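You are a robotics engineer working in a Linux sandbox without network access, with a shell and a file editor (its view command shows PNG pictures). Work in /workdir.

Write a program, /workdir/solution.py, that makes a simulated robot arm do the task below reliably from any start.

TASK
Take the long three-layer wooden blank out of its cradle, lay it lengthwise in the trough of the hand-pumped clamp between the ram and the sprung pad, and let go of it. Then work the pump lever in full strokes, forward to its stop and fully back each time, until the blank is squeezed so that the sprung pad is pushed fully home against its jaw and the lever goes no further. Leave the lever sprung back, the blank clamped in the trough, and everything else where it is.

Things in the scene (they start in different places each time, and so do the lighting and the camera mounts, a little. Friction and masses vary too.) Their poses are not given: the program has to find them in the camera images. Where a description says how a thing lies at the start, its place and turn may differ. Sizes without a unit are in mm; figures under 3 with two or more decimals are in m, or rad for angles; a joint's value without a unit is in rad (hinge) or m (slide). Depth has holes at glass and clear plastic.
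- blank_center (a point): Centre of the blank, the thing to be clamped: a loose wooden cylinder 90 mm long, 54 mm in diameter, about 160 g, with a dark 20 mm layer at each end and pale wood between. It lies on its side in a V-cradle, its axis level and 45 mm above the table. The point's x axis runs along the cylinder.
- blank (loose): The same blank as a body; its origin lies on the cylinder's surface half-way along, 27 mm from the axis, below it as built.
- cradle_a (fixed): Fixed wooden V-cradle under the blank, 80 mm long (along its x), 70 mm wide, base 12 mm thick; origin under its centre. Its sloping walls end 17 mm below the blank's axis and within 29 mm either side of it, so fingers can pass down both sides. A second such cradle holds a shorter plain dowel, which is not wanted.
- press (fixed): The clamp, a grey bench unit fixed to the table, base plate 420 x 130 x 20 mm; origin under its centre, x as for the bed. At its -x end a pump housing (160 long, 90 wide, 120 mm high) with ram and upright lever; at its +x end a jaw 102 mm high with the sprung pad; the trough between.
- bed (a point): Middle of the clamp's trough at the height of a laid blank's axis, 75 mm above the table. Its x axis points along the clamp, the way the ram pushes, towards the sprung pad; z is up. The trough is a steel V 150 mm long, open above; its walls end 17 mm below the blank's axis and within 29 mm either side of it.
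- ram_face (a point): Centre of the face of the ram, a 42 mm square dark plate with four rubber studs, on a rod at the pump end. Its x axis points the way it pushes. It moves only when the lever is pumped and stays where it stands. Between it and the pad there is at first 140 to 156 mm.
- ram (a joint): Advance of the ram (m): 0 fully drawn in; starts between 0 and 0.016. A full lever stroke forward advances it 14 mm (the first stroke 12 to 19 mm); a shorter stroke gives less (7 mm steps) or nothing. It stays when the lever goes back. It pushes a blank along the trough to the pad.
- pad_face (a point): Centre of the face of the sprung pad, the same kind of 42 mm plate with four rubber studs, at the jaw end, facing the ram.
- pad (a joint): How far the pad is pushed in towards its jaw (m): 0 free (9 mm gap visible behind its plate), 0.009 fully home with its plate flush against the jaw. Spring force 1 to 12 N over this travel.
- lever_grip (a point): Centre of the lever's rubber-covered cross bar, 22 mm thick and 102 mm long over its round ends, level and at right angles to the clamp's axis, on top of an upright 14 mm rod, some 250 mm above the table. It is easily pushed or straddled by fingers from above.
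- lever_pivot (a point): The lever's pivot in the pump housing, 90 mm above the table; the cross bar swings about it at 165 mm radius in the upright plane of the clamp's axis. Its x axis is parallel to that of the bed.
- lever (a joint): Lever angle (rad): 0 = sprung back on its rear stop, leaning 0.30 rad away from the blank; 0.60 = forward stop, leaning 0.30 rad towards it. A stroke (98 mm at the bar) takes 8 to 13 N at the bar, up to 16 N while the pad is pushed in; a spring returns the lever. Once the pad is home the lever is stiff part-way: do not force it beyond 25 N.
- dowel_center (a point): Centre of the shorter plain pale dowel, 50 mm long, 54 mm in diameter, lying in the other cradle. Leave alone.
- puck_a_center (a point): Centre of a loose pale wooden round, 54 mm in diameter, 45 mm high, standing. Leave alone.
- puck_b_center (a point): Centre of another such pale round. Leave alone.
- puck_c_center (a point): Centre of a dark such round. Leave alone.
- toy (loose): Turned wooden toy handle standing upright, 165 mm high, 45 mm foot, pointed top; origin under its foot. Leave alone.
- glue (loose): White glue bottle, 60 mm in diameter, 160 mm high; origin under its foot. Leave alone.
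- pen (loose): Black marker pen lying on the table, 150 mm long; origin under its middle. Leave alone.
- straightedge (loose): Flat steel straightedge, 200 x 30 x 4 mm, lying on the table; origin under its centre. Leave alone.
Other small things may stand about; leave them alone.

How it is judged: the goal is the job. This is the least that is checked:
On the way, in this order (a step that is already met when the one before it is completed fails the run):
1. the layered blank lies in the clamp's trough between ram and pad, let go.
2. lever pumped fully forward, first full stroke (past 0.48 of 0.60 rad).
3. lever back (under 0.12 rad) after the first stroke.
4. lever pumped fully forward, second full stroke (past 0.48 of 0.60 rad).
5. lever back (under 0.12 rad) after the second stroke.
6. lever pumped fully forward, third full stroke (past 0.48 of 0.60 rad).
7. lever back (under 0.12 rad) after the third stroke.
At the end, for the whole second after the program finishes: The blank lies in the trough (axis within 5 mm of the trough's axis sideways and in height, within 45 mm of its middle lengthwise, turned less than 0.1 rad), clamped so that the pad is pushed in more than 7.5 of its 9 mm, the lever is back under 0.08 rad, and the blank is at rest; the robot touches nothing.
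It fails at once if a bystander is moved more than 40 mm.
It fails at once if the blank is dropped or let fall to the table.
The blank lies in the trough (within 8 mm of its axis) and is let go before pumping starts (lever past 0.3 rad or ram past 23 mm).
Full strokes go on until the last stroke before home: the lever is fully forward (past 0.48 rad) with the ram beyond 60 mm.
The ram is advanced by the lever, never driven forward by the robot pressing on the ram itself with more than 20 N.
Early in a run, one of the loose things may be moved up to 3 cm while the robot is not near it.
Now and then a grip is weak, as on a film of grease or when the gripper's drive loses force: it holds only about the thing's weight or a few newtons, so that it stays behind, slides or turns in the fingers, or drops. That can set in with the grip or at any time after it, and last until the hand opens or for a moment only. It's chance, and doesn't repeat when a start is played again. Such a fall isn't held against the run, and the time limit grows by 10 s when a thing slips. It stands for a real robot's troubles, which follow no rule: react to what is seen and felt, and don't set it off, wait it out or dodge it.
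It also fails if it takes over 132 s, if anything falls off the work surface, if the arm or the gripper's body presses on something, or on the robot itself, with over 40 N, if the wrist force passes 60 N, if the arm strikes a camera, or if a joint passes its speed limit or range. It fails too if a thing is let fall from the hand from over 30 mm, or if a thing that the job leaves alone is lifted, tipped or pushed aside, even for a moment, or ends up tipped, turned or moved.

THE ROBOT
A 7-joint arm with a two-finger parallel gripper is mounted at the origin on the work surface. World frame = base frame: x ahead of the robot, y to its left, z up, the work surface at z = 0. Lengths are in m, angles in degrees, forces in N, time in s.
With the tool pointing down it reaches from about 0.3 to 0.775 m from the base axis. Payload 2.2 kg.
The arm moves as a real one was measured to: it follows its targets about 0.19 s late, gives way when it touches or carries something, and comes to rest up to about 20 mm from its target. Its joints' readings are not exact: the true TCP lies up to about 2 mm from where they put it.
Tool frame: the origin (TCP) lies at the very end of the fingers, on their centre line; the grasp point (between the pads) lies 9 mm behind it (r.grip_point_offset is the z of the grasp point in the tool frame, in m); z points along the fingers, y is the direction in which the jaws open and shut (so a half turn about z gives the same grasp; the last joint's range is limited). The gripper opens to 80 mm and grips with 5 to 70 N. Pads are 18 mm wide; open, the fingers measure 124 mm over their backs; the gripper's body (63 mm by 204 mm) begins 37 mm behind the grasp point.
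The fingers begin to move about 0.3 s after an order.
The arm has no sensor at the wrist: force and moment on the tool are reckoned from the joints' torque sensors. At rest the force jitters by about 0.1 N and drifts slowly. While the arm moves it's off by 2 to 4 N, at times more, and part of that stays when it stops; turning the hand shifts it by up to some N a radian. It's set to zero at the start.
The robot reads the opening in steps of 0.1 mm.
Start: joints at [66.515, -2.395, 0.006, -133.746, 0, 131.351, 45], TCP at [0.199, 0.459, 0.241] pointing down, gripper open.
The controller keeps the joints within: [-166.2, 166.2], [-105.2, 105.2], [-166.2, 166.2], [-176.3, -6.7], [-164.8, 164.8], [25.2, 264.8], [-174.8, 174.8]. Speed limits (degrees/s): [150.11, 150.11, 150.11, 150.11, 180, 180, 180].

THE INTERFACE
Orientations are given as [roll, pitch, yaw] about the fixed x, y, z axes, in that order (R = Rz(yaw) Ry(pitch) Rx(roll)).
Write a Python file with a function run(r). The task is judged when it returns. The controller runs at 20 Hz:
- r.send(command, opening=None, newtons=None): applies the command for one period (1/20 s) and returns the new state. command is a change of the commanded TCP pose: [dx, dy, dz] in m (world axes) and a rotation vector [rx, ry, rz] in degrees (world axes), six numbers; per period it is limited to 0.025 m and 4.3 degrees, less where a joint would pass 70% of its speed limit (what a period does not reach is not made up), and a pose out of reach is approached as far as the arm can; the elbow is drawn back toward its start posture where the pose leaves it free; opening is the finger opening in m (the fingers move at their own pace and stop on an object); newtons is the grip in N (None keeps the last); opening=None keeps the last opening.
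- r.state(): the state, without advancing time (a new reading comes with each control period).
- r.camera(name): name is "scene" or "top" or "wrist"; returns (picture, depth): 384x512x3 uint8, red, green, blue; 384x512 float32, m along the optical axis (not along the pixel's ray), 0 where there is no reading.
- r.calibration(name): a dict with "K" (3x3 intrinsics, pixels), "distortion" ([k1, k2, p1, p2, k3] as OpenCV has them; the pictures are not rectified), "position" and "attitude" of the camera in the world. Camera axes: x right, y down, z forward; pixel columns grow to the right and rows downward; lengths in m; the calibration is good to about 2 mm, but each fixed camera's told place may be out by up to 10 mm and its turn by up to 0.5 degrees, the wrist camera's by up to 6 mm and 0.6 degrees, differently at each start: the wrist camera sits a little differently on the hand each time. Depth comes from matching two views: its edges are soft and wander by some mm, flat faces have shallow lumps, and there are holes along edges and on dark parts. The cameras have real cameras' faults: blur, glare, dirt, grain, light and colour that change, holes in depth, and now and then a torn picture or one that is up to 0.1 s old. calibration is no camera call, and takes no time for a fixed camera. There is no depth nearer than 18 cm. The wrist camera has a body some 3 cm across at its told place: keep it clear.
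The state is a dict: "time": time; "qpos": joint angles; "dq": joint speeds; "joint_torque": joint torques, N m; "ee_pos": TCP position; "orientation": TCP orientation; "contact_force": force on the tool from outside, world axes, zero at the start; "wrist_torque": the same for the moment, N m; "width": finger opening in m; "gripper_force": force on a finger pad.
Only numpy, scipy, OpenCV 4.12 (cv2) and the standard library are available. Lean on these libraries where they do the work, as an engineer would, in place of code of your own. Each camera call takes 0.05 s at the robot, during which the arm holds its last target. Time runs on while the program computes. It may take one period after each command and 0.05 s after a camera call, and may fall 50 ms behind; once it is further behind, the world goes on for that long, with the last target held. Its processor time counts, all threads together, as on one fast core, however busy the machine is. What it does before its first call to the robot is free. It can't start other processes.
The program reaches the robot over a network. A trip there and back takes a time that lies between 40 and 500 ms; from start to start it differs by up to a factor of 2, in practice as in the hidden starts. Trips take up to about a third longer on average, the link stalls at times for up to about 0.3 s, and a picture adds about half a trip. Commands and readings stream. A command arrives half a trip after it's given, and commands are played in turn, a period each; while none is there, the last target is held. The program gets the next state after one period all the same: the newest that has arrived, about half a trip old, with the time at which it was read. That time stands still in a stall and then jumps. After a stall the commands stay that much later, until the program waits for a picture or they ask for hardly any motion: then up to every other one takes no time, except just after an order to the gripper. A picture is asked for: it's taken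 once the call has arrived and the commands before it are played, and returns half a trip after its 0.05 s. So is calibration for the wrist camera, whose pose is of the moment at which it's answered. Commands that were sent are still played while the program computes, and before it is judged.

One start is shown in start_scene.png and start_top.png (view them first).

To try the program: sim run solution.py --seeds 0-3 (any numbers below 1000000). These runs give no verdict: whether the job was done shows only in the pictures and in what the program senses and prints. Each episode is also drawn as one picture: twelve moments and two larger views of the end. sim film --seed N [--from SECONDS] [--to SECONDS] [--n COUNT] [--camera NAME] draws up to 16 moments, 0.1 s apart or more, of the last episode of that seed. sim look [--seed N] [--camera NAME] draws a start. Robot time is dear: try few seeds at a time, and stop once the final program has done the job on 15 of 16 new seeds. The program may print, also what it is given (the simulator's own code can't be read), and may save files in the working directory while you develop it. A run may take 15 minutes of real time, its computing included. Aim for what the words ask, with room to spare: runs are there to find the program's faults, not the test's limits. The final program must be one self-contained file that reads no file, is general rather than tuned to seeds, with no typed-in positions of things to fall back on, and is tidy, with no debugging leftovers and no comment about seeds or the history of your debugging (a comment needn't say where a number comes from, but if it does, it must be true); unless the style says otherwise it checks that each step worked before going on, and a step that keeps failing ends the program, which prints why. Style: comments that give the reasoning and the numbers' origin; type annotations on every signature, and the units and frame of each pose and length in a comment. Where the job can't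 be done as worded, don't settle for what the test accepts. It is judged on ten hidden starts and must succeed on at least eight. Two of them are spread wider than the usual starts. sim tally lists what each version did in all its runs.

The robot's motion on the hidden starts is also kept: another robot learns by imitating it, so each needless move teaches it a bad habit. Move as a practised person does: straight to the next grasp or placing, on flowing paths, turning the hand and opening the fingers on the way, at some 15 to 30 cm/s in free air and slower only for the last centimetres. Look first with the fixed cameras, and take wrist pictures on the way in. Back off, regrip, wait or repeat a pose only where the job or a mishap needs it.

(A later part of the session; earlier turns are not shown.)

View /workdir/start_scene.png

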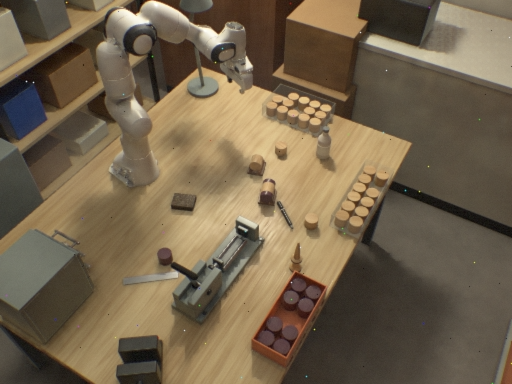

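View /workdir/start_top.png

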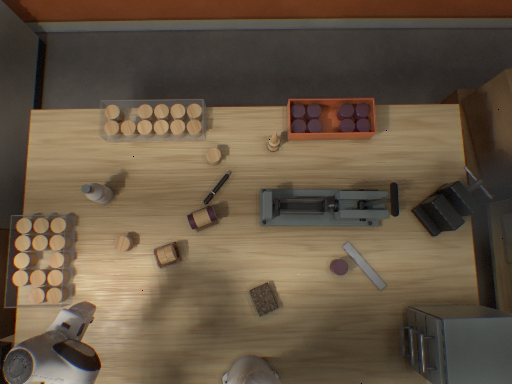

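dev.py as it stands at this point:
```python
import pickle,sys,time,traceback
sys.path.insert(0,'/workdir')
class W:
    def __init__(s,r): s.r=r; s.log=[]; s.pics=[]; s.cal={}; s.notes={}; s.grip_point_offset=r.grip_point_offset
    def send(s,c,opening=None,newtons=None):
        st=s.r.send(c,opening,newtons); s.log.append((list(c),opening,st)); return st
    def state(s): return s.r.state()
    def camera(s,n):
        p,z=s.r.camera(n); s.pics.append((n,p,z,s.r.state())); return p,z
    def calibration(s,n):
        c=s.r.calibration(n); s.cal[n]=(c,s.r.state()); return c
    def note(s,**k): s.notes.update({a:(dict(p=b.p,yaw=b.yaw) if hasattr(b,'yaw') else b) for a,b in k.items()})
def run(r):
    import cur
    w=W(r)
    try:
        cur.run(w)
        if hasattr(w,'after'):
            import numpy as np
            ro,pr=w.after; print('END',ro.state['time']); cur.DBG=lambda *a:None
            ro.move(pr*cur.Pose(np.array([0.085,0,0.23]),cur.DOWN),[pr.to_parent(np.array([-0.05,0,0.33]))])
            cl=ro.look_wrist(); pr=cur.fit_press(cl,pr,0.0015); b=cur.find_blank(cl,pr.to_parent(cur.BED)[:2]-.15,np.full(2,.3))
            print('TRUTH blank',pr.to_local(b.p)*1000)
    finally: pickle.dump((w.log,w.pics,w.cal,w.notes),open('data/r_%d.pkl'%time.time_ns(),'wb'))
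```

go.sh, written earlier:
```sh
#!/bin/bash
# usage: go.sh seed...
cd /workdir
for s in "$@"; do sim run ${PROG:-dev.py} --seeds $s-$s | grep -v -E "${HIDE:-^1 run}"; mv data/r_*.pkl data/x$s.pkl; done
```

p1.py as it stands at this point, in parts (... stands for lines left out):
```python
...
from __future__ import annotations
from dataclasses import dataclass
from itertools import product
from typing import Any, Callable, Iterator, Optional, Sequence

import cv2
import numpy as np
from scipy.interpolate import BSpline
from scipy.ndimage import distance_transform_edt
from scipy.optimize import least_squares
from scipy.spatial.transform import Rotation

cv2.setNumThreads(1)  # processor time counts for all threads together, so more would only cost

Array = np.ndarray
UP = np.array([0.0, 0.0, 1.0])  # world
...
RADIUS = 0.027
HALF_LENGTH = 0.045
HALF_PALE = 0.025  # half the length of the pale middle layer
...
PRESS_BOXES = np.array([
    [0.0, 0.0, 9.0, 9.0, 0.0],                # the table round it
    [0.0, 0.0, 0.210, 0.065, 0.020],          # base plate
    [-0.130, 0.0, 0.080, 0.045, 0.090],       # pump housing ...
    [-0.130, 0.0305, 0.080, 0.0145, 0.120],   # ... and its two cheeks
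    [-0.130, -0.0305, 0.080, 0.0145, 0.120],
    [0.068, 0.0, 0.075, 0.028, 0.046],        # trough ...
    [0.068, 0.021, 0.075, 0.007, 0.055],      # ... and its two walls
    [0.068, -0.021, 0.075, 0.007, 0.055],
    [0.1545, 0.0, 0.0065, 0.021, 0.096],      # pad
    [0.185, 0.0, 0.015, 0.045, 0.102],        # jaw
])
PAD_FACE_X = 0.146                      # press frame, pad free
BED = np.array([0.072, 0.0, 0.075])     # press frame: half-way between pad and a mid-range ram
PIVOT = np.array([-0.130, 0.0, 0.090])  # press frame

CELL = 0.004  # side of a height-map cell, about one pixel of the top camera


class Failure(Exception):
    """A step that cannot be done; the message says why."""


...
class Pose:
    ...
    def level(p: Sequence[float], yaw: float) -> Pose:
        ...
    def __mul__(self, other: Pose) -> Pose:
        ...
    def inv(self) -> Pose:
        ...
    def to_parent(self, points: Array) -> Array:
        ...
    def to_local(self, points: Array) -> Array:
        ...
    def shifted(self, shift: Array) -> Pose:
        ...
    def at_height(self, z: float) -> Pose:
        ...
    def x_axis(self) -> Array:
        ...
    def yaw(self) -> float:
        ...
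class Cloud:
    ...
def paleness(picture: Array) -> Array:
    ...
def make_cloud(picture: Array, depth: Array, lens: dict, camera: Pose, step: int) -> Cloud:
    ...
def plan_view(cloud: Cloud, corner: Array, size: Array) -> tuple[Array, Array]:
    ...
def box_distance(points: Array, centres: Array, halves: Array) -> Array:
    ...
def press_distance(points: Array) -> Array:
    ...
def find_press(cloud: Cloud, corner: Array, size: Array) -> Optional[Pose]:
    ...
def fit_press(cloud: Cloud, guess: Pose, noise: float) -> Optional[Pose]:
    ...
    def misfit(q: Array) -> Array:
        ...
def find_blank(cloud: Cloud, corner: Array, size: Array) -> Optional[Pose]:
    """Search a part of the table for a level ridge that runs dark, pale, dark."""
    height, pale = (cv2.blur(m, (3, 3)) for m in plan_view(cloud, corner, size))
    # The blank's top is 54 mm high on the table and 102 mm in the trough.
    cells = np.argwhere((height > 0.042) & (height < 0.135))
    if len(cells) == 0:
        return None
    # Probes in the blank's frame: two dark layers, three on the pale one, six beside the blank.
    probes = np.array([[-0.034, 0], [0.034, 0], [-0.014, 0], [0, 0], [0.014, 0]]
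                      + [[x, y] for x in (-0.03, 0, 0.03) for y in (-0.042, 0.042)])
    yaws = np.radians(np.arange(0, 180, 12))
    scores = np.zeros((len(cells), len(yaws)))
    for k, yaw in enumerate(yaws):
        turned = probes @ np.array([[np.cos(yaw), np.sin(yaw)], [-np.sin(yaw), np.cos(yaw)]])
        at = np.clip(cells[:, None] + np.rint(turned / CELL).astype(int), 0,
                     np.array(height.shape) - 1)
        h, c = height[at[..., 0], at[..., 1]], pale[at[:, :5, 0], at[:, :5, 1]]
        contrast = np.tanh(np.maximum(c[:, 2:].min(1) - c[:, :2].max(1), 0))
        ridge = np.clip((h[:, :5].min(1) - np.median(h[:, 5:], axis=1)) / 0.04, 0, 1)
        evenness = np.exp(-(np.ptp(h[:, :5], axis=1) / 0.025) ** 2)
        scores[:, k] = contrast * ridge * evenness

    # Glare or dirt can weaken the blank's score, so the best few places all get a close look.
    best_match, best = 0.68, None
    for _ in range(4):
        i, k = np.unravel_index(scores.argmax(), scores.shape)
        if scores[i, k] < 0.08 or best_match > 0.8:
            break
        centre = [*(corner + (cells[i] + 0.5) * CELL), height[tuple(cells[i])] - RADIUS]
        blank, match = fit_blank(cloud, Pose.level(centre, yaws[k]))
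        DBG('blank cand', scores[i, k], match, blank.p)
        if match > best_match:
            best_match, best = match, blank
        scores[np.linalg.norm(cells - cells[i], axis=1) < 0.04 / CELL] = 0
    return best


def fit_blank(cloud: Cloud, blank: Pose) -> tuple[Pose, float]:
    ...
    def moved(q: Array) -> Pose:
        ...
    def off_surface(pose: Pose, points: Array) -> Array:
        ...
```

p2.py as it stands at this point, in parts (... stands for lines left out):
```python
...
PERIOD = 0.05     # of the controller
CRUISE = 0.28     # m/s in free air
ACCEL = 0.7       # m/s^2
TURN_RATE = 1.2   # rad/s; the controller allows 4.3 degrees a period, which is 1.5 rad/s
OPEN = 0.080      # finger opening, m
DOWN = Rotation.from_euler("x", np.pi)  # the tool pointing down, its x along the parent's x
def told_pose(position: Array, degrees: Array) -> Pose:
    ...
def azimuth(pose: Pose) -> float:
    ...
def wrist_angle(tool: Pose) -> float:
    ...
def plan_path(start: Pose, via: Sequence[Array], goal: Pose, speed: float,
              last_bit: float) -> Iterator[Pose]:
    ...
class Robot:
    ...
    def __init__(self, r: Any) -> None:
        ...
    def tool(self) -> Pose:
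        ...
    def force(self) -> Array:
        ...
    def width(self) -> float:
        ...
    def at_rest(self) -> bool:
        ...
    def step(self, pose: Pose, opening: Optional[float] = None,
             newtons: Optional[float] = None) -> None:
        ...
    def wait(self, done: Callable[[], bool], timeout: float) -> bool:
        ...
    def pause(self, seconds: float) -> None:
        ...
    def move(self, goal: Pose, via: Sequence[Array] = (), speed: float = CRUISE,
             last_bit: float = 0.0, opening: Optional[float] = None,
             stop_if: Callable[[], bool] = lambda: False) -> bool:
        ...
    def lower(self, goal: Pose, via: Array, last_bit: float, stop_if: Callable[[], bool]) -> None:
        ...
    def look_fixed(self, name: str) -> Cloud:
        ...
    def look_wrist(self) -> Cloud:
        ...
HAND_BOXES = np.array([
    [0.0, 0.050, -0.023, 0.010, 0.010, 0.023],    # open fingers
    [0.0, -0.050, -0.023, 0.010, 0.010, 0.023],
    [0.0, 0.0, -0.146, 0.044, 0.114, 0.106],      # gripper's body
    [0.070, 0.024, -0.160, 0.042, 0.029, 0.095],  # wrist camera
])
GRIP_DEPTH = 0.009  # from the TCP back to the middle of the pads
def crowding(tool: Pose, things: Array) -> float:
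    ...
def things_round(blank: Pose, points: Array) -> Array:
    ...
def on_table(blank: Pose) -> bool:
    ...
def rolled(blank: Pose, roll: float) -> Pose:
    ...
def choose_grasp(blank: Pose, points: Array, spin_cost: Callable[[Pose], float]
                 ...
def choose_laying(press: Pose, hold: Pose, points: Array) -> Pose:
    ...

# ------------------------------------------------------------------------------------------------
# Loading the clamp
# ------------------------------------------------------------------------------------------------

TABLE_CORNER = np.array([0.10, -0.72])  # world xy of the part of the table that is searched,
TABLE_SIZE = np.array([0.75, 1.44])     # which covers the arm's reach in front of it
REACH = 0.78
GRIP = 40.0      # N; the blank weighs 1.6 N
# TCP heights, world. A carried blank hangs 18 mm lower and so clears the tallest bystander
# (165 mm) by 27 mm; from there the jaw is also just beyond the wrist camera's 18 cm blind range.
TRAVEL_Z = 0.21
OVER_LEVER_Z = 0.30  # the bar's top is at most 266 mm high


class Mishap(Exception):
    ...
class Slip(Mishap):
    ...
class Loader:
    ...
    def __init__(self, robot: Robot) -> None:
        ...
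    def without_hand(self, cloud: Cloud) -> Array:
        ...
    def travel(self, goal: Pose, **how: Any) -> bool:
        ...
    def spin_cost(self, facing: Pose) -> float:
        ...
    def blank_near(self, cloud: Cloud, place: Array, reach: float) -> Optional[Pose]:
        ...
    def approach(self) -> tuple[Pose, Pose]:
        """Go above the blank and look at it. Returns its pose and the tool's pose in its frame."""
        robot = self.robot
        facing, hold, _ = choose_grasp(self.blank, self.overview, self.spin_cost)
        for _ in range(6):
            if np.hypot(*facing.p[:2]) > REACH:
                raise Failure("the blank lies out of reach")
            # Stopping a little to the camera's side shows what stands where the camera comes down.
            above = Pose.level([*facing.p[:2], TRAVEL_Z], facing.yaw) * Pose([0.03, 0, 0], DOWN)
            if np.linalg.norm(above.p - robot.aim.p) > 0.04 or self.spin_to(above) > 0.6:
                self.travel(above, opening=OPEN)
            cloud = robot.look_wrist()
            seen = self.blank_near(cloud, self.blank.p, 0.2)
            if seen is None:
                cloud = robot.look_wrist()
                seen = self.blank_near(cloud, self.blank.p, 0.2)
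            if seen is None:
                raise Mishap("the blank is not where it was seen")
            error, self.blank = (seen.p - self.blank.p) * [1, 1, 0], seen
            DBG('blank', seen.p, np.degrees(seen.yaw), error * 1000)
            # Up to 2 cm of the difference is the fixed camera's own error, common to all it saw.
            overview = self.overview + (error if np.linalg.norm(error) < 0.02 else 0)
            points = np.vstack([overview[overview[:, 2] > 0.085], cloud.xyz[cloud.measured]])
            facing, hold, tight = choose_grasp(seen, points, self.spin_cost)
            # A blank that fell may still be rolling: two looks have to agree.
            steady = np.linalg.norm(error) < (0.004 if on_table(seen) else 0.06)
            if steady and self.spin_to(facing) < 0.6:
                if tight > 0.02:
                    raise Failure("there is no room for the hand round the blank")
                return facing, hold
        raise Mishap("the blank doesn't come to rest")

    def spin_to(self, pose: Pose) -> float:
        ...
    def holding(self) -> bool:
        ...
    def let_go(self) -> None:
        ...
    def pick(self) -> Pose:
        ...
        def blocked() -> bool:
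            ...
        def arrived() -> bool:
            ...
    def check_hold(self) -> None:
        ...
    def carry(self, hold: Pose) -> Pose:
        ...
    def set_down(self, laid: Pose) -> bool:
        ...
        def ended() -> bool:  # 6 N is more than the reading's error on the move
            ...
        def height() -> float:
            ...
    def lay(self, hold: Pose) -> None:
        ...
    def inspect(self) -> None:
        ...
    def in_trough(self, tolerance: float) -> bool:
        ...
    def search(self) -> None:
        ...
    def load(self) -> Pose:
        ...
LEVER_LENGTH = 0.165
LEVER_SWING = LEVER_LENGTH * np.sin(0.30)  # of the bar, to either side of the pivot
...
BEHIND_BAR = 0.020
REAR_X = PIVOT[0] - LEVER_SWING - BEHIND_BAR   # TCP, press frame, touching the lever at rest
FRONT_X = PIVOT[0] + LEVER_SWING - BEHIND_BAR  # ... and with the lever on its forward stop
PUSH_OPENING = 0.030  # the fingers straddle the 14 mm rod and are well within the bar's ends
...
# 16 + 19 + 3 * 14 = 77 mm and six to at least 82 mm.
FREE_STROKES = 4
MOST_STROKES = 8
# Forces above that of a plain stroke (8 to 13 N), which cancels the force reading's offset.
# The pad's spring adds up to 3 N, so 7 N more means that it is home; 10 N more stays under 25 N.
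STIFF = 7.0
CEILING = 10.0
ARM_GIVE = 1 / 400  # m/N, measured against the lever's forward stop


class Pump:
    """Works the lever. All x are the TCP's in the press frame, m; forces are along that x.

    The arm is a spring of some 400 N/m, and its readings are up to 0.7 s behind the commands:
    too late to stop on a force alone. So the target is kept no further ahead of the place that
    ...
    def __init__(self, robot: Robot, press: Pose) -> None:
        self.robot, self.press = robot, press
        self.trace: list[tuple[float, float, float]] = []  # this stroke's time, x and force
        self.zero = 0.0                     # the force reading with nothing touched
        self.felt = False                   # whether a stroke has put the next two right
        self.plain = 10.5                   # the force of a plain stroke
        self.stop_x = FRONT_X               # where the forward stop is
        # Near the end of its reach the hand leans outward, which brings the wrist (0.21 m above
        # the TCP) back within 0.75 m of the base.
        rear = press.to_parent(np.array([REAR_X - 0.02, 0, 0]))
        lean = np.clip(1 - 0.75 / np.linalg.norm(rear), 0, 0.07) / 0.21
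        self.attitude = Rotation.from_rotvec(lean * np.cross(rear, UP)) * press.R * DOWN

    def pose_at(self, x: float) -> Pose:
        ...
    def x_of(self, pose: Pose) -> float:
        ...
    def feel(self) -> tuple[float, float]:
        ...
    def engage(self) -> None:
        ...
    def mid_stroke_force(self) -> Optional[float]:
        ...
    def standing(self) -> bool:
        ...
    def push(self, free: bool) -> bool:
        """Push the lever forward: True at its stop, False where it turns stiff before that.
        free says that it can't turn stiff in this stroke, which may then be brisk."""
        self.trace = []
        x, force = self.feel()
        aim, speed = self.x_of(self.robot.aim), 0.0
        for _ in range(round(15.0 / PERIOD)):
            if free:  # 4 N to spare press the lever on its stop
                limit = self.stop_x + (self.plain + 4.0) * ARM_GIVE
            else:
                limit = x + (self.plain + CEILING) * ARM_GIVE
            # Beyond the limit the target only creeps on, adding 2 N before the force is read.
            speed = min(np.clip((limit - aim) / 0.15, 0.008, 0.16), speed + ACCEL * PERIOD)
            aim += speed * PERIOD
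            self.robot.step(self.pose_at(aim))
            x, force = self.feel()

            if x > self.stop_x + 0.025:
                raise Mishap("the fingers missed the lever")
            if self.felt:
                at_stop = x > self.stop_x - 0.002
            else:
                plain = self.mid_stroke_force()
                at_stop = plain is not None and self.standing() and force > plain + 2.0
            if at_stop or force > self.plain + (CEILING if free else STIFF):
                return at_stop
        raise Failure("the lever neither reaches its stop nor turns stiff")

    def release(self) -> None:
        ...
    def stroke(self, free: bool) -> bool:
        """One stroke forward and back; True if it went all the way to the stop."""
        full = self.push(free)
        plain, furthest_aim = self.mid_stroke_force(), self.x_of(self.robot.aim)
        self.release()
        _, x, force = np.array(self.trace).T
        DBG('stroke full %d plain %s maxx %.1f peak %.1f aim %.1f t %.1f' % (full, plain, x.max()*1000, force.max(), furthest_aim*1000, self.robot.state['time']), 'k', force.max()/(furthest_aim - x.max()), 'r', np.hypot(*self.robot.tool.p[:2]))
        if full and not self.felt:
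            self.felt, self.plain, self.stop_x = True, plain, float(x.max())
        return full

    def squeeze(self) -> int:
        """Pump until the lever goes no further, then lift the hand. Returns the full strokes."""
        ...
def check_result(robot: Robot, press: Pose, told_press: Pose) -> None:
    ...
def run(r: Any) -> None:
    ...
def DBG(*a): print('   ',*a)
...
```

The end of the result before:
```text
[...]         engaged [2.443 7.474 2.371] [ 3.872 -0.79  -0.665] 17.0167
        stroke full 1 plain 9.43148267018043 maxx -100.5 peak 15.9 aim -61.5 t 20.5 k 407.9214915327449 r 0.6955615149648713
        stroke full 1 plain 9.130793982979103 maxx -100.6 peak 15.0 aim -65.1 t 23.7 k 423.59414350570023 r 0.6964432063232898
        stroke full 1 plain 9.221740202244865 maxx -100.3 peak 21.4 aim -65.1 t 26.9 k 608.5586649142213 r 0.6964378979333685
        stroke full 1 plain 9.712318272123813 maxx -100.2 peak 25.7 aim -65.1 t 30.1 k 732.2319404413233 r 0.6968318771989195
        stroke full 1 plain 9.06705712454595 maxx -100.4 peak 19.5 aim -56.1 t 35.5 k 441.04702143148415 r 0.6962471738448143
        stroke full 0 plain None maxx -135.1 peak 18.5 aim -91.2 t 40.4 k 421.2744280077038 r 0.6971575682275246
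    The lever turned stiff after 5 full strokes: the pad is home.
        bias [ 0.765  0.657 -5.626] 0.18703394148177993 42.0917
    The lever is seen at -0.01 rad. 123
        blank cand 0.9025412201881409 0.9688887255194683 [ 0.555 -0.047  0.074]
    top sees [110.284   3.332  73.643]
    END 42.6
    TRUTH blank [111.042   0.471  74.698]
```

```bash
cd /workdir; python3 - <<'E'
def rep(s,a,b):
    assert s.count(a)==1,(s.count(a),a)
    return s.replace(a,b)
def between(s,a,b,new):
    i=s.index(a); j=s.index(b,i); return s[:i]+new+s[j:]
s=open('p1.py').read()
s=rep(s,"best_match, best = 0.68, None","best_match, best = 0.73, None")
s=rep(s,'''    cells = np.argwhere((height > 0.042) & (height < 0.135))
''','''    cells = np.argwhere((height > 0.042) & (height < 0.135))
    cells = cells[np.linalg.norm(corner + cells * CELL, axis=1) < REACH + 0.02]
''')
s=rep(s,"CELL = 0.004","REACH = 0.78  # from the base's axis, with the tool pointing down\nCELL = 0.004")
s=rep(s,"import distance_transform_edt","import distance_transform_edt, median_filter")
open('p1.py','w').write(s)
s=open('p2.py').read()
s=rep(s,"REACH = 0.78\n","")
s=rep(s,'''            if np.hypot(*facing.p[:2]) > REACH:
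                raise Failure("the blank lies out of reach")
''','')
s=rep(s,"ARM_GIVE = 1 / 400  # m/N, measured against the lever's forward stop\n","")
s=rep(s,'''        self.felt = False                   # whether a stroke has put the next two right
''','''        self.felt = False                   # whether a stroke has put the next three right
        self.stiffness = 420.0              # of the arm, N/m; 380 to 480 were measured
''')
s=between(s,"            if free:  # 4 N","            aim += speed",'''            # 4 N to spare press the lever on its stop, with another 2 N for the pad's spring.
            limit = self.stop_x + (self.plain + (4.0 if free else 6.0)) / self.stiffness
            wanted = (limit - aim) / 0.28  # slows down, so as not to knock on the stop
            if not free:
                wanted = min(wanted, (x + (self.plain + CEILING) / self.stiffness - aim) / 0.12)
            # Beyond a limit the target only creeps on, which adds 2 N before the force is read.
            speed = min(np.clip(wanted, 0.008, 0.18), speed + ACCEL * PERIOD)
''')
s=rep(s,"plain, float(x.max())\n","""plain, float(x.max())
            pressed = median_filter(force, 5).max()  # without the knock on the stop
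            self.stiffness = float(np.clip(pressed / (furthest_aim - x.max()), 350, 600))
            DBG('K', self.stiffness)
""")
open('p2.py','w').write(s)
E
cat p1.py p2.py > cur.py
cat > inj.py <<'E'
import sys; sys.path.insert(0,'/workdir')
import dev
N=int(open('/workdir/inj.txt').read())
base=dev.W.send
def send(s,c,opening=None,newtons=None):
    if not hasattr(s,'n') and s.log and s.log[-1][2]['gripper_force']>28: s.n=0
    if hasattr(s,'n'):
        s.n+=1
        if s.n==N: opening=0.060; print('INJECT',s.log[-1][2]['time'])
        if s.n==N+6 and not getattr(s,'op',0): opening=0.0
        if s.n>N and opening==0.08: s.op=1
    return base(s,c,opening,newtons)
dev.W.send=send
run=dev.run
E
export HIDE='press score|press fit|1 run|bias'
echo 2 > inj.txt; PROG=inj.py ./go.sh 2;echo 22 > inj.txt; PROG=inj.py ./go.sh 4; echo 40 > inj.txt; PROG=inj.py ./go.sh 5
```

```text
seed 2: ran (51.11 s, 0.59 s of it while the program computed)
  peaks (forces smoothed over 0.04 s; joint_speed as a share of its limit): {'wrist_N': 19.22, 'joint_speed': 0.27}
  printed:
        blank cand 0.8622412085533142 0.9372029260430269 [0.592 0.214 0.045]
        grasp (0, 0, 0, 0, 0.0, np.float64(54.817598387669136))
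        blank cand 0.8859879374504089 0.8680877975206426 [0.585 0.211 0.045]
        blank [0.585 0.211 0.045] 54.846291735124254 [-7.561 -2.865  0.   ]
        grasp (0, 0, 0, 0, 0.0, np.float64(54.846291735124254))
        grip [-3.349 -0.143 -0.178] 0.053392 40.06222307682037 [ 1.384 -0.607 -0.113] 6.8833
    INJECT 6.9
    At 8.3 s the blank slipped from the fingers; trying again.
        grasp (0, 0, 0, 0, 0.0, np.float64(54.846291735124254))
        blank cand 0.8936883211135864 0.8814804696524864 [0.586 0.21  0.045]
        blank [0.586 0.21  0.045] 54.161279626546005 [ 1.07  -0.719 -0.   ]
        grasp (0, 0, 0, 0, 0.0, np.float64(54.16127962654601))
        grip [-3.078 -1.118 -0.124] 0.053392 39.98985528945923 [ 0.755 -1.793  0.649] 13.1
        lay 0 0.0
        laid [-0.719 -6.842 -3.383] [-0.722 -1.115  1.504] -1.3320757620579586 0.053392 17.8667
        blank cand 0.8214813470840454 0.9393435116983966 [ 0.477 -0.024  0.075]
        in trough [70.21  -0.319 74.933] [1.    0.002 0.002]
        engaged [0.653 2.077 4.045] [-0.059 -0.891 -0.647] 23.1917
        stroke full 1 plain 9.943979953034905 maxx -96.9 peak 14.4 aim -65.8 t 26.6 k 461.0222807467437 r 0.49716950730105136
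        K 459.2263923956539
        stroke full 1 plain 9.152622512685243 maxx -97.0 peak 15.7 aim -67.0 t 29.8 k 522.7728478438543 r 0.4967664519815652
        stroke full 1 plain 8.45272909216951 maxx -97.0 peak 13.5 aim -65.3 t 33.3 k 427.4874058958985 r 0.4962653991360057
        stroke full 1 plain 9.708201051801064 maxx -97.0 peak 14.6 aim -66.1 t 36.8 k 471.62290498861546 r 0.4966443583847119
        stroke full 0 plain 10.032796046344147 maxx -97.1 peak 19.6 aim -57.6 t 44.5 k 495.6359792603852 r 0.49605707239989966
    The lever turned stiff after 4 full strokes: the pad is home.
    The lever is seen at 0.00 rad. 147
        blank cand 0.8966522812843323 0.9490813307501659 [0.49  0.018 0.077]
    top sees [104.629   4.076  76.843]
    END 46.875
    TRUTH blank [110.42    1.661  74.947]
seed 2 drawn, picture: /workdir/pics/film_20_2.png
seed 4: ran (51.18 s, 0.74 s of it while the program computed)
  peaks (forces smoothed over 0.04 s; joint_speed as a share of its limit): {'wrist_N': 19.14, 'joint_speed': 0.25}
  printed:
        blank cand 0.8341369032859802 0.9666075416472116 [0.572 0.254 0.043]
        grasp (0.15, 0, 0, 0, 0.0, np.float64(66.06598957592591))
        blank cand 0.9247744083404541 0.8681641974223991 [0.575 0.255 0.045]
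        blank [0.575 0.255 0.045] 69.75126788183394 [2.55  0.865 0.   ]
        grasp (0, 0, 0, 0, np.float64(0.00035799915139537574), np.float64(69.75126788183394))
        grip [-2.996 -0.416 -0.223] 0.053392 39.994332790374756 [ 2.143  0.513 -0.477] 6.8167
    INJECT 7.8583
    At 10.1 s the blank slipped from the fingers; trying again.
        blank cand 0.10697043687105179 0.5888068336483016 [ 0.537 -0.138  0.021]
        blank cand 0.8362926840782166 0.9692820555659828 [0.58  0.076 0.028]
        grasp (0, 0, 0, 0, 0.0, np.float64(62.35251165535564))
        blank cand 0.912544846534729 0.9065611678502293 [0.587 0.077 0.027]
        blank [0.587 0.077 0.027] 70.45181004569278 [ 6.449  0.702 -0.   ]
        grasp (0, 0, 0, 0, 0.0, np.float64(70.4518100456928))
        blank cand 0.907306969165802 0.9035753045971803 [0.586 0.077 0.027]
        blank [0.586 0.077 0.027] 70.74625945074594 [-0.33   0.305  0.   ]
        grasp (0, 0, 0, 0, 0.0, np.float64(70.74625945074595))
        grip [ 1.184 -3.151 -1.02 ] 0.053392 40.03223240375519 [ 1.328  1.044 -0.578] 17.375
        lay 0 0.0
        laid [ 0.198 -0.316 -3.445] [-5.942  3.541 11.362] -0.9551903504400665 0.053392 22.0083
        blank cand 0.8885439038276672 0.9251586606913612 [ 0.539 -0.123  0.075]
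        in trough [72.586 -0.444 75.256] [ 1.    -0.002 -0.   ]
        engaged [0.657 4.726 2.172] [1.559 0.511 0.272] 27.0333
        stroke full 1 plain 10.608031487357627 maxx -102.4 peak 15.5 aim -66.6 t 30.2 k 433.63645298447943 r 0.6093245256467533
        K 428.226089815643
        stroke full 1 plain 10.423742989731908 maxx -102.4 peak 15.6 aim -69.9 t 33.2 k 480.7162742005468 r 0.6105824390631316
        stroke full 1 plain 9.943197063603039 maxx -102.3 peak 15.6 aim -68.7 t 36.4 k 465.15428860219146 r 0.6106892177399016
        stroke full 1 plain 10.804612557902228 maxx -102.3 peak 16.5 aim -68.3 t 39.8 k 485.65912954234636 r 0.6112673857857097
        stroke full 0 plain None maxx -137.8 peak 19.0 aim -94.4 t 44.7 k 437.9644806664197 r 0.6108924520358757
    The lever turned stiff after 4 full strokes: the pad is home.
    The lever is seen at -0.00 rad. 127
        blank cand 0.8828632235527039 0.9724133186673753 [ 0.548 -0.088  0.074]
    top sees [110.57    1.598  73.749]
    END 46.9833
    TRUTH blank [111.909   1.276  75.3  ]
seed 4 drawn, picture: /workdir/pics/film_21_4.png
seed 5: ran (27.46 s, 0.69 s of it while the program computed)
  peaks (forces smoothed over 0.04 s; joint_speed as a share of its limit): {'wrist_N': 44.93, 'joint_speed': 0.72}
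  printed:
        blank cand 0.8090460300445557 0.9523066154333212 [0.453 0.386 0.044]
        grasp (0, 0, 0, 0, 0.0, np.float64(59.163867245960276))
        blank cand 0.9083064198493958 0.8900718836730926 [0.454 0.39  0.044]
        blank [0.454 0.39  0.044] 64.99294137395081 [0.216 3.544 0.   ]
        grasp (0, 0, 0, 0, 0.0, np.float64(64.99294137395081))
        grip [-5.111 -1.145 -0.39 ] 0.053392 39.818133506923914 [ 2.236 -0.836 -0.771] 5.75
    INJECT 7.6833
        lay 0 0.0
        laid [  15.901    3.973 -136.854] [ 0.668 -0.85   0.355] 0.03751630831857963 0.036068 8.875
    At 8.9 s the blank slipped from the fingers; trying again.
        blank cand 0.09436290711164474 0.16610985968682684 [0.522 0.084 0.026]
        blank cand 0.35892099142074585 0.40450659907287895 [0.35  0.647 0.033]
        blank cand 0.3052617311477661 0.31425862610388106 [0.464 0.649 0.033]
        blank cand 0.2927783727645874 0.6303660718872122 [0.29  0.648 0.029]
        blank cand 0.28674668073654175 0.37182266493861027 [ 0.476 -0.133  0.089]
        blank cand 0.8351973295211792 0.9452316804023033 [0.143 0.129 0.025]
        grasp (0, 0, 0, 0, 0.0, np.float64(93.931262786288))
        blank cand 0.8941074013710022 0.9112716351237371 [0.148 0.129 0.027]
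        blank [0.148 0.129 0.027] 88.7335158628922 [5.229 0.221 0.   ]
        grasp (0, 0, 0, 0, 0.0, np.float64(88.7335158628922))
        blank cand 0.8980785012245178 0.9049776805137985 [0.148 0.13  0.027]
        blank [0.148 0.13  0.027] 88.76229675884319 [0.023 1.626 0.   ]
        grasp (0, 0, 0, 0, 0.0, np.float64(88.76229675884319))
        regrasp nudge [ 49.077   1.525 -41.086]
        grip [-3.216 -0.116 -0.483] 0.053534000000000005 39.63039122521877 [ 1.148 -1.788  0.902] 21.3417
    Stopped: the wrist camera doesn't show the clamp.
seed 5 drawn, picture: /workdir/pics/film_22_5.png
```

View /workdir/pics/film_22_5.png

```bash
cd /workdir; python3 plot.py data/x2.pkl; python3 - <<'E'
import pickle,numpy as np
np.set_printoptions(precision=2,suppress=True,linewidth=170)
log,pics,cal,notes=pickle.load(open('data/x5.pkl','rb'))
for c,o,s in log[::6]:
    if s['time']>7: print('%.2f'%s['time'],s['ee_pos']*1000,s['qpos'].round(),s['contact_force'],round(s['width']*1000,1))
log,pics,cal,notes=pickle.load(open('data/x4.pkl','rb'))
for c,o,s in log:
    if 7.5<s['time']<10.3 or 21<s['time']<23: print('%.2f'%s['time'],s['ee_pos']*1000,s['contact_force'],round(s['width']*1000,1),round(s['gripper_force'],1))
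E
```

View /workdir/pics/a.png

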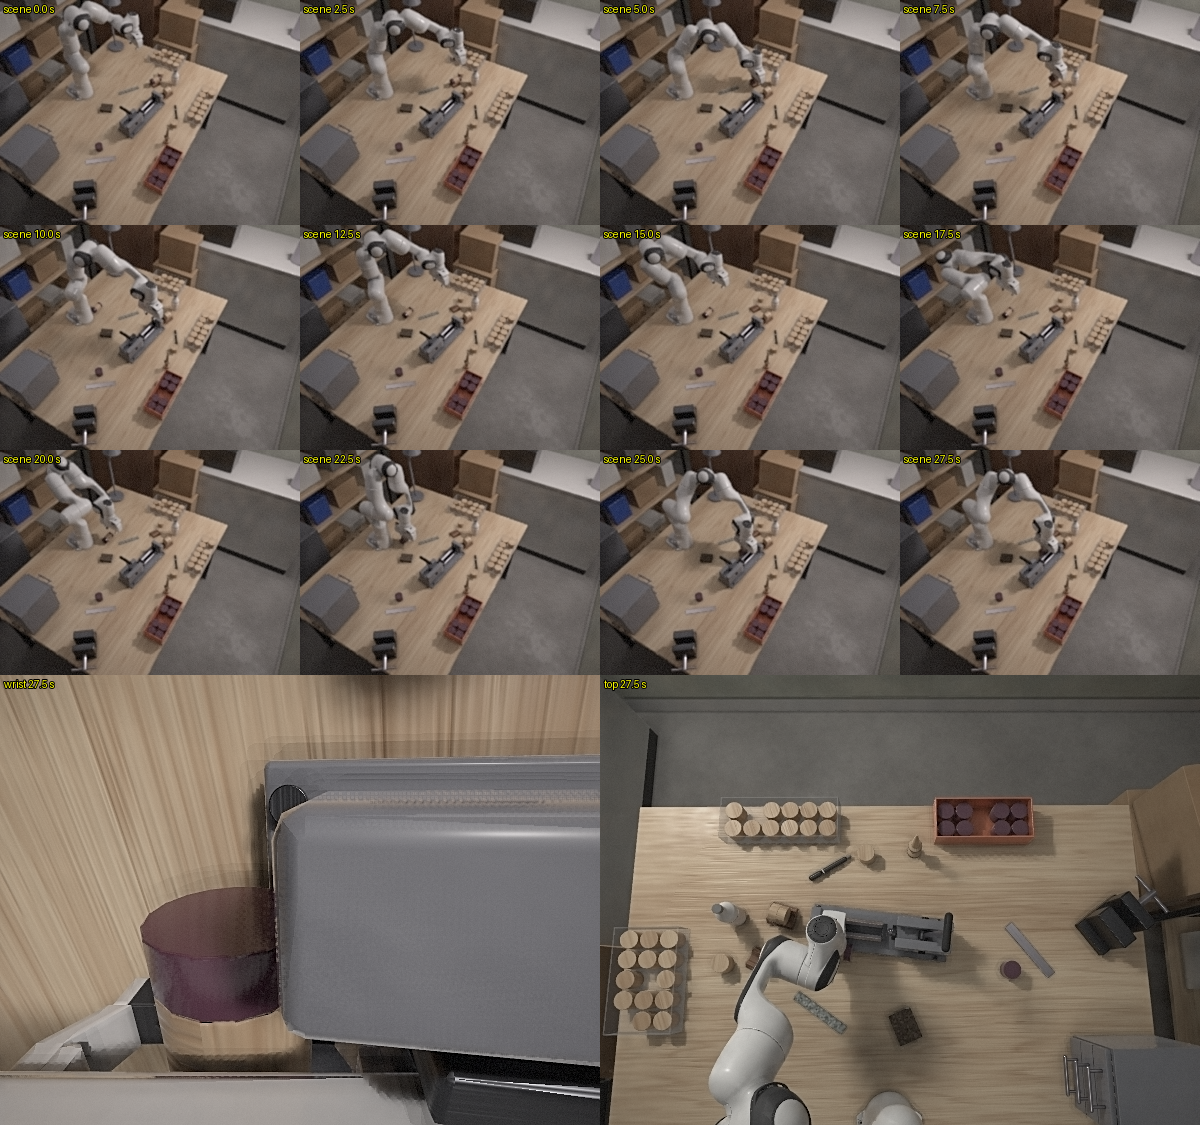

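```text
7.04 [461.24 388.37 179.89] [  43.   19.   -3. -116.    2.  135.   17.] [-0.08  1.12 -0.01] 53.4
7.34 [491.13 313.19 205.29] [  37.   13.   -4. -119.    2.  133.    6.] [ 0.86 -1.4  -0.85] 53.4
7.65 [516.71 224.87 199.51] [  30.   12.   -7. -122.    2.  133.   -7.] [ 0.47 -0.9  -1.94] 53.4
7.94 [539.33 149.28 201.16] [  24.   11.   -9. -123.    2.  133.  -19.] [ 1.27 -1.01 -1.63] 53.4
8.78 [548.56 113.07 203.24] [  21.   11.   -9. -123.    2.  133.  -25.] [ 0.62 -0.77  0.26] 45.2
9.07 [548.54 113.07 203.19] [  21.   11.   -9. -123.    2.  133.  -25.] [ 0.73 -0.63  0.34] 16.0
9.38 [544.7  110.02 197.13] [  20.   11.   -8. -124.    2.  134.  -26.] [-0.35 -1.44  0.94] 0.4
10.67 [545.86 111.06 202.84] [  18.   10.   -7. -124.    2.  134.  -26.] [ 0.89 -0.57 -0.37] 79.9
10.97 [545.83 111.19 202.83] [  18.   10.   -7. -124.    2.  134.  -26.] [ 1.02 -0.79 -0.19] 79.9
11.27 [538.6  123.43 203.15] [  18.    9.   -6. -125.    2.  134.  -25.] [ 0.39 -2.27  0.43] 79.9
11.56 [496.45 171.08 207.02] [  21.    5.   -2. -130.    2.  134.  -18.] [ 1.01 -1.47 -0.67] 79.9
11.87 [432.   236.81 214.67] [  26.   -0.    3. -136.    2.  134.   -5.] [ 0.33 -2.04  0.24] 79.9
12.18 [369.56 296.08 220.7 ] [  31.   -4.    8. -139.    2.  134.    7.] [ 1.1  -0.97 -0.71] 79.9
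12.47 [311.64 352.47 225.41] [  36.   -5.   12. -140.    2.  134.   19.] [0.63 0.79 0.48] 79.9
12.77 [248.83 405.   230.06] [  42.   -6.   17. -139.    2.  134.   32.] [ 0.55 -0.42  0.43] 79.9
13.62 [198.69 455.24 236.02] [  49.   -3.   17. -136.    2.  134.   43.] [ 0.58 -1.49 -0.82] 79.9
13.93 [198.38 455.42 236.09] [  49.   -3.   17. -136.    2.  134.   43.] [ 0.99 -1.36 -0.89] 79.9
14.21 [198.52 452.46 234.28] [  50.   -3.   16. -136.    2.  133.   43.] [1.87 0.21 0.89] 79.9
14.53 [192.57 401.35 223.38] [  52.   -9.   12. -144.    3.  133.   35.] [0.2  0.12 0.56] 79.9
14.82 [179.92 321.12 219.76] [  54.  -22.    7. -157.    3.  133.   25.] [-0.18  0.1   1.34] 79.9
15.12 [160.16 237.79 213.62] [  54.  -39.    2. -171.    2.  130.   13.] [-0.5  -3.16 -0.45] 79.9
15.43 [141.33 210.75 225.99] [  37.  -54.   21. -175.   23.  120.   -8.] [-0.5  -1.22  0.59] 79.9
16.61 [151.06 189.74 225.34] [  25.  -62.   33. -176.   32.  115.  -18.] [-0.76 -0.62  0.26] 79.9
16.94 [150.81 189.94 225.24] [  25.  -62.   33. -176.   32.  115.  -19.] [-0.25 -0.79  0.91] 79.9
17.23 [130.03 198.5  210.08] [  18.  -68.   46. -176.   48.  107.  -27.] [ 0.58 -1.19  0.2 ] 79.9
17.52 [120.74 190.58 175.38] [   1.  -89.   68. -176.   70.   82.  -40.] [-1.35 -2.13 -0.08] 79.9
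17.83 [159.24 184.27 132.56] [  -5. -102.   88. -176.   89.   77.  -43.] [-0.48 -0.86 -1.77] 79.9
18.14 [175.22 175.18  88.75] [  -6.  -96.  100. -176.   99.   86.  -44.] [-0.47 -1.86  0.1 ] 79.9
18.43 [165.46 177.8   68.95] [  -6.  -82.  102. -176.  100.  100.  -44.] [ 0.37 -1.02 -0.04] 79.9
18.74 [153.33 181.51  59.07] [  -6.  -68.  101. -176.   99.  114.  -44.] [-0.14 -1.16 -0.25] 79.9
19.03 [151.31 180.75  58.5 ] [  -7.  -61.   99. -176.   96.  121.  -44.] [-0.37 -1.25  0.79] 79.9
19.34 [151.21 179.67  58.61] [  -8.  -54.   98. -176.   94.  127.  -44.] [-0.51 -0.78  0.61] 79.9
19.62 [150.68 179.44  58.67] [  -9.  -49.   96. -176.   92.  132.  -45.] [ 0.66 -1.21  1.07] 79.9
19.94 [148.17 179.94  57.64] [  -9.  -45.   95. -176.   91.  135.  -45.] [ 0.09 -2.02  0.79] 79.9
20.24 [149.   178.79  57.44] [ -10.  -45.   95. -176.   91.  136.  -45.] [-0.58 -0.81  0.1 ] 79.9
20.53 [149.88 151.17  36.67] [ -19.  -40.  104. -176.  100.  141.  -55.] [-0.16 -2.49  0.01] 79.9
20.82 [149.3  126.13  19.88] [ -29.  -40.  112. -176.  107.  141.  -64.] [-0.38 -2.12 -0.74] 79.9
21.12 [148.5  126.9   18.24] [ -29.  -39.  113. -176.  107.  142.  -64.] [ 0.5  -2.07  0.65] 71.6
21.44 [147.86 127.21  18.07] [ -30.  -39.  113. -176.  107.  142.  -65.] [ 0.93 -1.74  1.18] 53.5
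21.74 [147.92 127.23  18.13] [ -30.  -38.  113. -176.  107.  143.  -65.] [ 0.82 -1.68 -0.93] 53.5
22.04 [153.16 118.11  24.64] [ -36.  -29.  116. -176.  103.  156.  -65.] [ 0.84 -0.82 -0.95] 53.5
22.32 [138.74 106.68  19.33] [ -63.  -16.  136. -176.   99.  169.  -68.] [2.96 0.31 3.71] 53.4
22.62 [135.03 107.9   20.93] [ -93.  -10.  161. -176.   98.  175.  -70.] [-0.8  -0.35 -1.66] 53.4
22.94 [178.2 112.1  29.1] [ -95.   -8.  153. -175.   79.  177.  -63.] [-0.83 -1.23 -1.87] 53.4
23.23 [242.9  122.8   37.35] [ -89.  -10.  133. -170.   62.  171.  -57.] [-1.02 -1.86 -0.67] 53.4
23.53 [321.39 137.22  40.77] [ -91.  -20.  127. -158.   60.  161.  -58.] [-0.71 -1.13 -1.86] 53.4
23.81 [399.04 144.15  40.87] [ -97.  -31.  127. -145.   59.  152.  -58.] [-1.23 -2.48 -1.91] 53.4
24.14 [479.02 147.1   41.09] [-105.  -41.  127. -130.   57.  141.  -58.] [-39.42  -4.    35.94] 53.3
24.87 [478.38 147.68  43.51] [-107.  -41.  126. -128.   56.  135.  -58.] [-36.72  -5.42  24.4 ] 53.3
25.59 [476.89 156.13  37.09] [-106.  -43.  127. -127.   56.  133.  -58.] [-32.18  -1.91  19.  ] 53.3
7.52 [573.1  252.58  35.98] [ 0.78 -0.74  1.73] 53.4 40.0
7.57 [573.17 252.65  36.13] [ 1.37 -0.25 -0.73] 53.4 40.0
7.62 [573.35 253.05  36.61] [ 1.86  0.15 -2.5 ] 53.4 40.0
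7.67 [573.98 253.73  38.15] [ 1.01 -0.04 -3.98] 53.4 40.0
7.69 [574.49 254.21  39.52] [ 0.82 -0.01 -3.32] 53.4 40.0
7.72 [575.34 254.88  42.09] [ 1.85  1.22 -4.04] 53.4 40.0
7.78 [576.59 255.82  47.73] [ 1.23  0.13 -4.74] 53.4 40.0
7.86 [578.52 257.16  62.31] [ 2.02  1.34 -2.83] 53.4 40.0
7.91 [579.64 257.93  74.09] [ 1.    1.33 -1.86] 53.4 40.0
7.96 [580.66 258.61  87.7 ] [ 1.13  1.31 -3.54] 53.4 40.0
8.02 [581.59 259.23 105.22] [ 0.18  0.26 -1.72] 53.4 40.0
8.07 [582.09 259.55 120.99] [ 1.73  0.92 -1.96] 53.4 40.0
8.12 [582.26 259.57 136.93] [ 2.28  0.56 -1.99] 53.4 40.0
8.16 [582.19 259.08 150.03] [ 2.03  1.92 -1.95] 53.4 40.0
8.22 [582.02 256.63 167.42] [ 0.16  2.91 -1.28] 53.4 40.0
8.26 [582.28 253.21 178.75] [ 1.02  2.63 -0.13] 53.4 40.0
8.31 [582.85 246.6  190.28] [1.01 2.69 0.77] 53.4 40.0
8.38 [583.38 233.15 200.95] [2.14 2.57 0.38] 53.4 40.0
8.42 [583.55 222.23 204.76] [1.1  1.93 0.02] 53.4 40.0
8.46 [583.32 209.83 206.62] [ 0.69  1.89 -0.14] 53.4 40.0
8.53 [581.93 188.19 206.69] [ 0.33  1.1  -1.39] 53.4 40.0
8.57 [580.34 171.58 205.45] [ 0.74  0.23 -1.33] 53.4 40.0
8.62 [578.8  157.95 204.15] [ 2.07 -0.14 -0.55] 53.4 40.0
8.66 [577.19 144.74 202.92] [ 1.76 -0.15 -0.58] 54.5 0.0
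8.72 [575.1  124.63 201.92] [ 1.26 -0.08 -0.26] 58.4 0.0
8.76 [574.12 114.97 201.82] [ 1.97  0.78 -0.73] 59.2 0.0
8.79 [573.14 105.5  201.9 ] [ 0.94  1.23 -0.54] 59.6 0.0
8.83 [571.88  93.8  202.16] [ 1.46 -0.84 -0.37] 59.8 0.0
8.93 [568.9   68.37 202.98] [-0.19  0.25 -0.1 ] 59.9 0.0
8.97 [567.21  54.47 203.43] [ 1.43  1.45 -0.39] 57.8 0.0
9.01 [566.08  45.16 203.7 ] [0.35 1.53 0.39] 55.2 0.0
9.06 [564.36  31.11 204.02] [1.66 1.08 0.  ] 50.7 0.0
9.12 [562.36  14.63 204.3 ] [1.46 1.91 0.94] 45.2 0.0
9.17 [560.63   0.46 204.45] [0.1  0.17 0.83] 40.2 0.0
9.21 [559.19 -11.38 204.53] [1.5  1.95 1.84] 36.1 0.0
9.25 [557.76 -23.19 204.59] [ 0.72  0.68 -0.64] 31.8 0.0
9.32 [555.49 -41.8  204.66] [ 1.12  0.86 -0.52] 25.1 0.0
9.37 [553.82 -55.23 204.72] [1.26 0.5  0.33] 20.2 0.0
9.42 [552.22 -67.82 204.75] [ 0.42 -0.09  0.72] 15.2 0.0
10.12 [ 545.76 -108.17  204.76] [ 1.28  0.52 -0.49] 0.4 0.0
10.18 [ 545.76 -108.16  204.76] [ 1.31  0.58 -0.28] 0.4 0.0
10.22 [ 545.74 -108.2   204.75] [ 1.37  0.76 -0.32] 0.4 0.0
10.25 [ 545.74 -108.27  204.76] [ 1.18  0.62 -0.41] 0.4 0.0
21.02 [ 535.59 -115.16  157.68] [ 0.81  0.37 -1.1 ] 53.4 40.0
21.07 [ 534.54 -116.54  147.41] [-0.08 -0.25  0.71] 53.4 40.0
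21.11 [ 533.82 -117.49  138.63] [ 1.08  0.35 -1.19] 53.4 40.0
21.16 [ 533.13 -118.4   128.15] [ 1.87  0.13 -0.01] 53.4 40.0
21.22 [ 532.62 -119.16  116.49] [ 1.18 -0.55 -1.69] 53.4 40.0
21.27 [ 532.25 -119.58  107.33] [ 0.67  0.51 -1.88] 53.4 40.0
21.31 [ 531.88 -119.76  100.55] [ 1.58  0.19 -1.76] 53.4 40.0
21.37 [ 531.29 -119.83   92.59] [ 1.88  1.18 -2.46] 53.4 40.0
21.40 [ 530.99 -119.8    88.91] [ 1.91  0.37 -1.9 ] 53.4 40.0
21.45 [ 530.67 -119.75   84.57] [ 1.01  0.96 -1.02] 53.4 40.0
21.49 [ 530.6  -119.71   81.87] [ 1.84  0.88 -1.54] 53.4 40.0
21.56 [ 530.97 -119.73   78.88] [ 0.39  0.83 -0.49] 53.4 40.0
21.62 [ 531.74 -119.84   77.15] [0.88 1.47 1.43] 53.4 40.0
21.65 [ 532.52 -119.98   76.66] [1.2  1.52 2.76] 53.4 40.0
21.72 [ 534.08 -120.37   75.9 ] [2.03 0.63 2.61] 53.4 40.0
21.76 [ 534.97 -120.6    75.22] [1.24 0.2  2.81] 53.4 40.0
21.81 [ 536.09 -120.89   74.23] [1.92 0.55 3.53] 53.4 40.0
21.86 [ 537.36 -121.19   73.15] [1.54 0.87 3.07] 53.4 40.0
21.91 [ 538.65 -121.52   71.98] [ 2.14 -0.34  3.89] 53.4 40.0
21.95 [ 539.77 -121.8    71.05] [ 2.03 -0.12  3.24] 53.4 40.0
22.01 [ 540.6  -122.11   70.47] [-5.94  3.54 11.36] 53.4 40.0
22.05 [ 540.6  -122.08   70.45] [-6.42  3.48 13.59] 53.4 40.0
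22.08 [ 540.6  -122.09   70.45] [-6.72  3.34 13.9 ] 53.4 40.0
22.14 [ 540.59 -122.08   70.43] [-6.72  3.28 13.94] 53.4 40.0
22.21 [ 540.59 -122.07   70.44] [-6.6   3.33 13.95] 53.4 40.0
22.27 [ 540.6  -122.08   70.44] [-6.52  3.43 13.98] 53.4 40.0
22.29 [ 540.6  -122.07   70.44] [-6.55  3.44 13.95] 53.4 40.0
22.34 [ 540.59 -122.07   70.43] [-6.58  3.51 13.94] 53.4 40.0
22.41 [ 540.58 -122.06   70.42] [-6.62  3.64 13.98] 53.4 40.0
22.44 [ 540.6  -122.08   70.44] [-6.65  3.55 13.95] 53.4 40.0
22.50 [ 540.6  -122.06   70.44] [-6.69  3.49 13.95] 53.4 40.0
22.57 [ 540.6  -122.06   70.43] [-6.71  3.39 13.99] 53.4 40.0
22.61 [ 540.6  -122.05   70.44] [-6.68  3.29 13.93] 53.4 40.0
22.64 [ 540.59 -122.05   70.43] [-6.77  3.39 13.81] 53.4 40.0
22.68 [ 540.54 -122.     70.2 ] [3.06 1.25 1.18] 54.5 0.0
22.75 [ 540.32 -121.8    68.35] [1.32 0.97 0.34] 59.5 0.0
22.80 [ 540.16 -121.69   66.47] [1.41 1.01 0.36] 64.2 0.0
22.85 [ 540.09 -121.64   64.63] [ 1.72 -0.31 -0.86] 69.0 0.0
22.90 [ 540.1  -121.64   63.09] [ 2.73 -0.02  0.14] 74.0 0.0
22.94 [ 540.17 -121.66   62.12] [ 2.29 -0.31 -0.17] 77.4 0.0
22.99 [ 540.29 -121.7    61.33] [ 2.02  0.33 -0.14] 79.1 0.0
```

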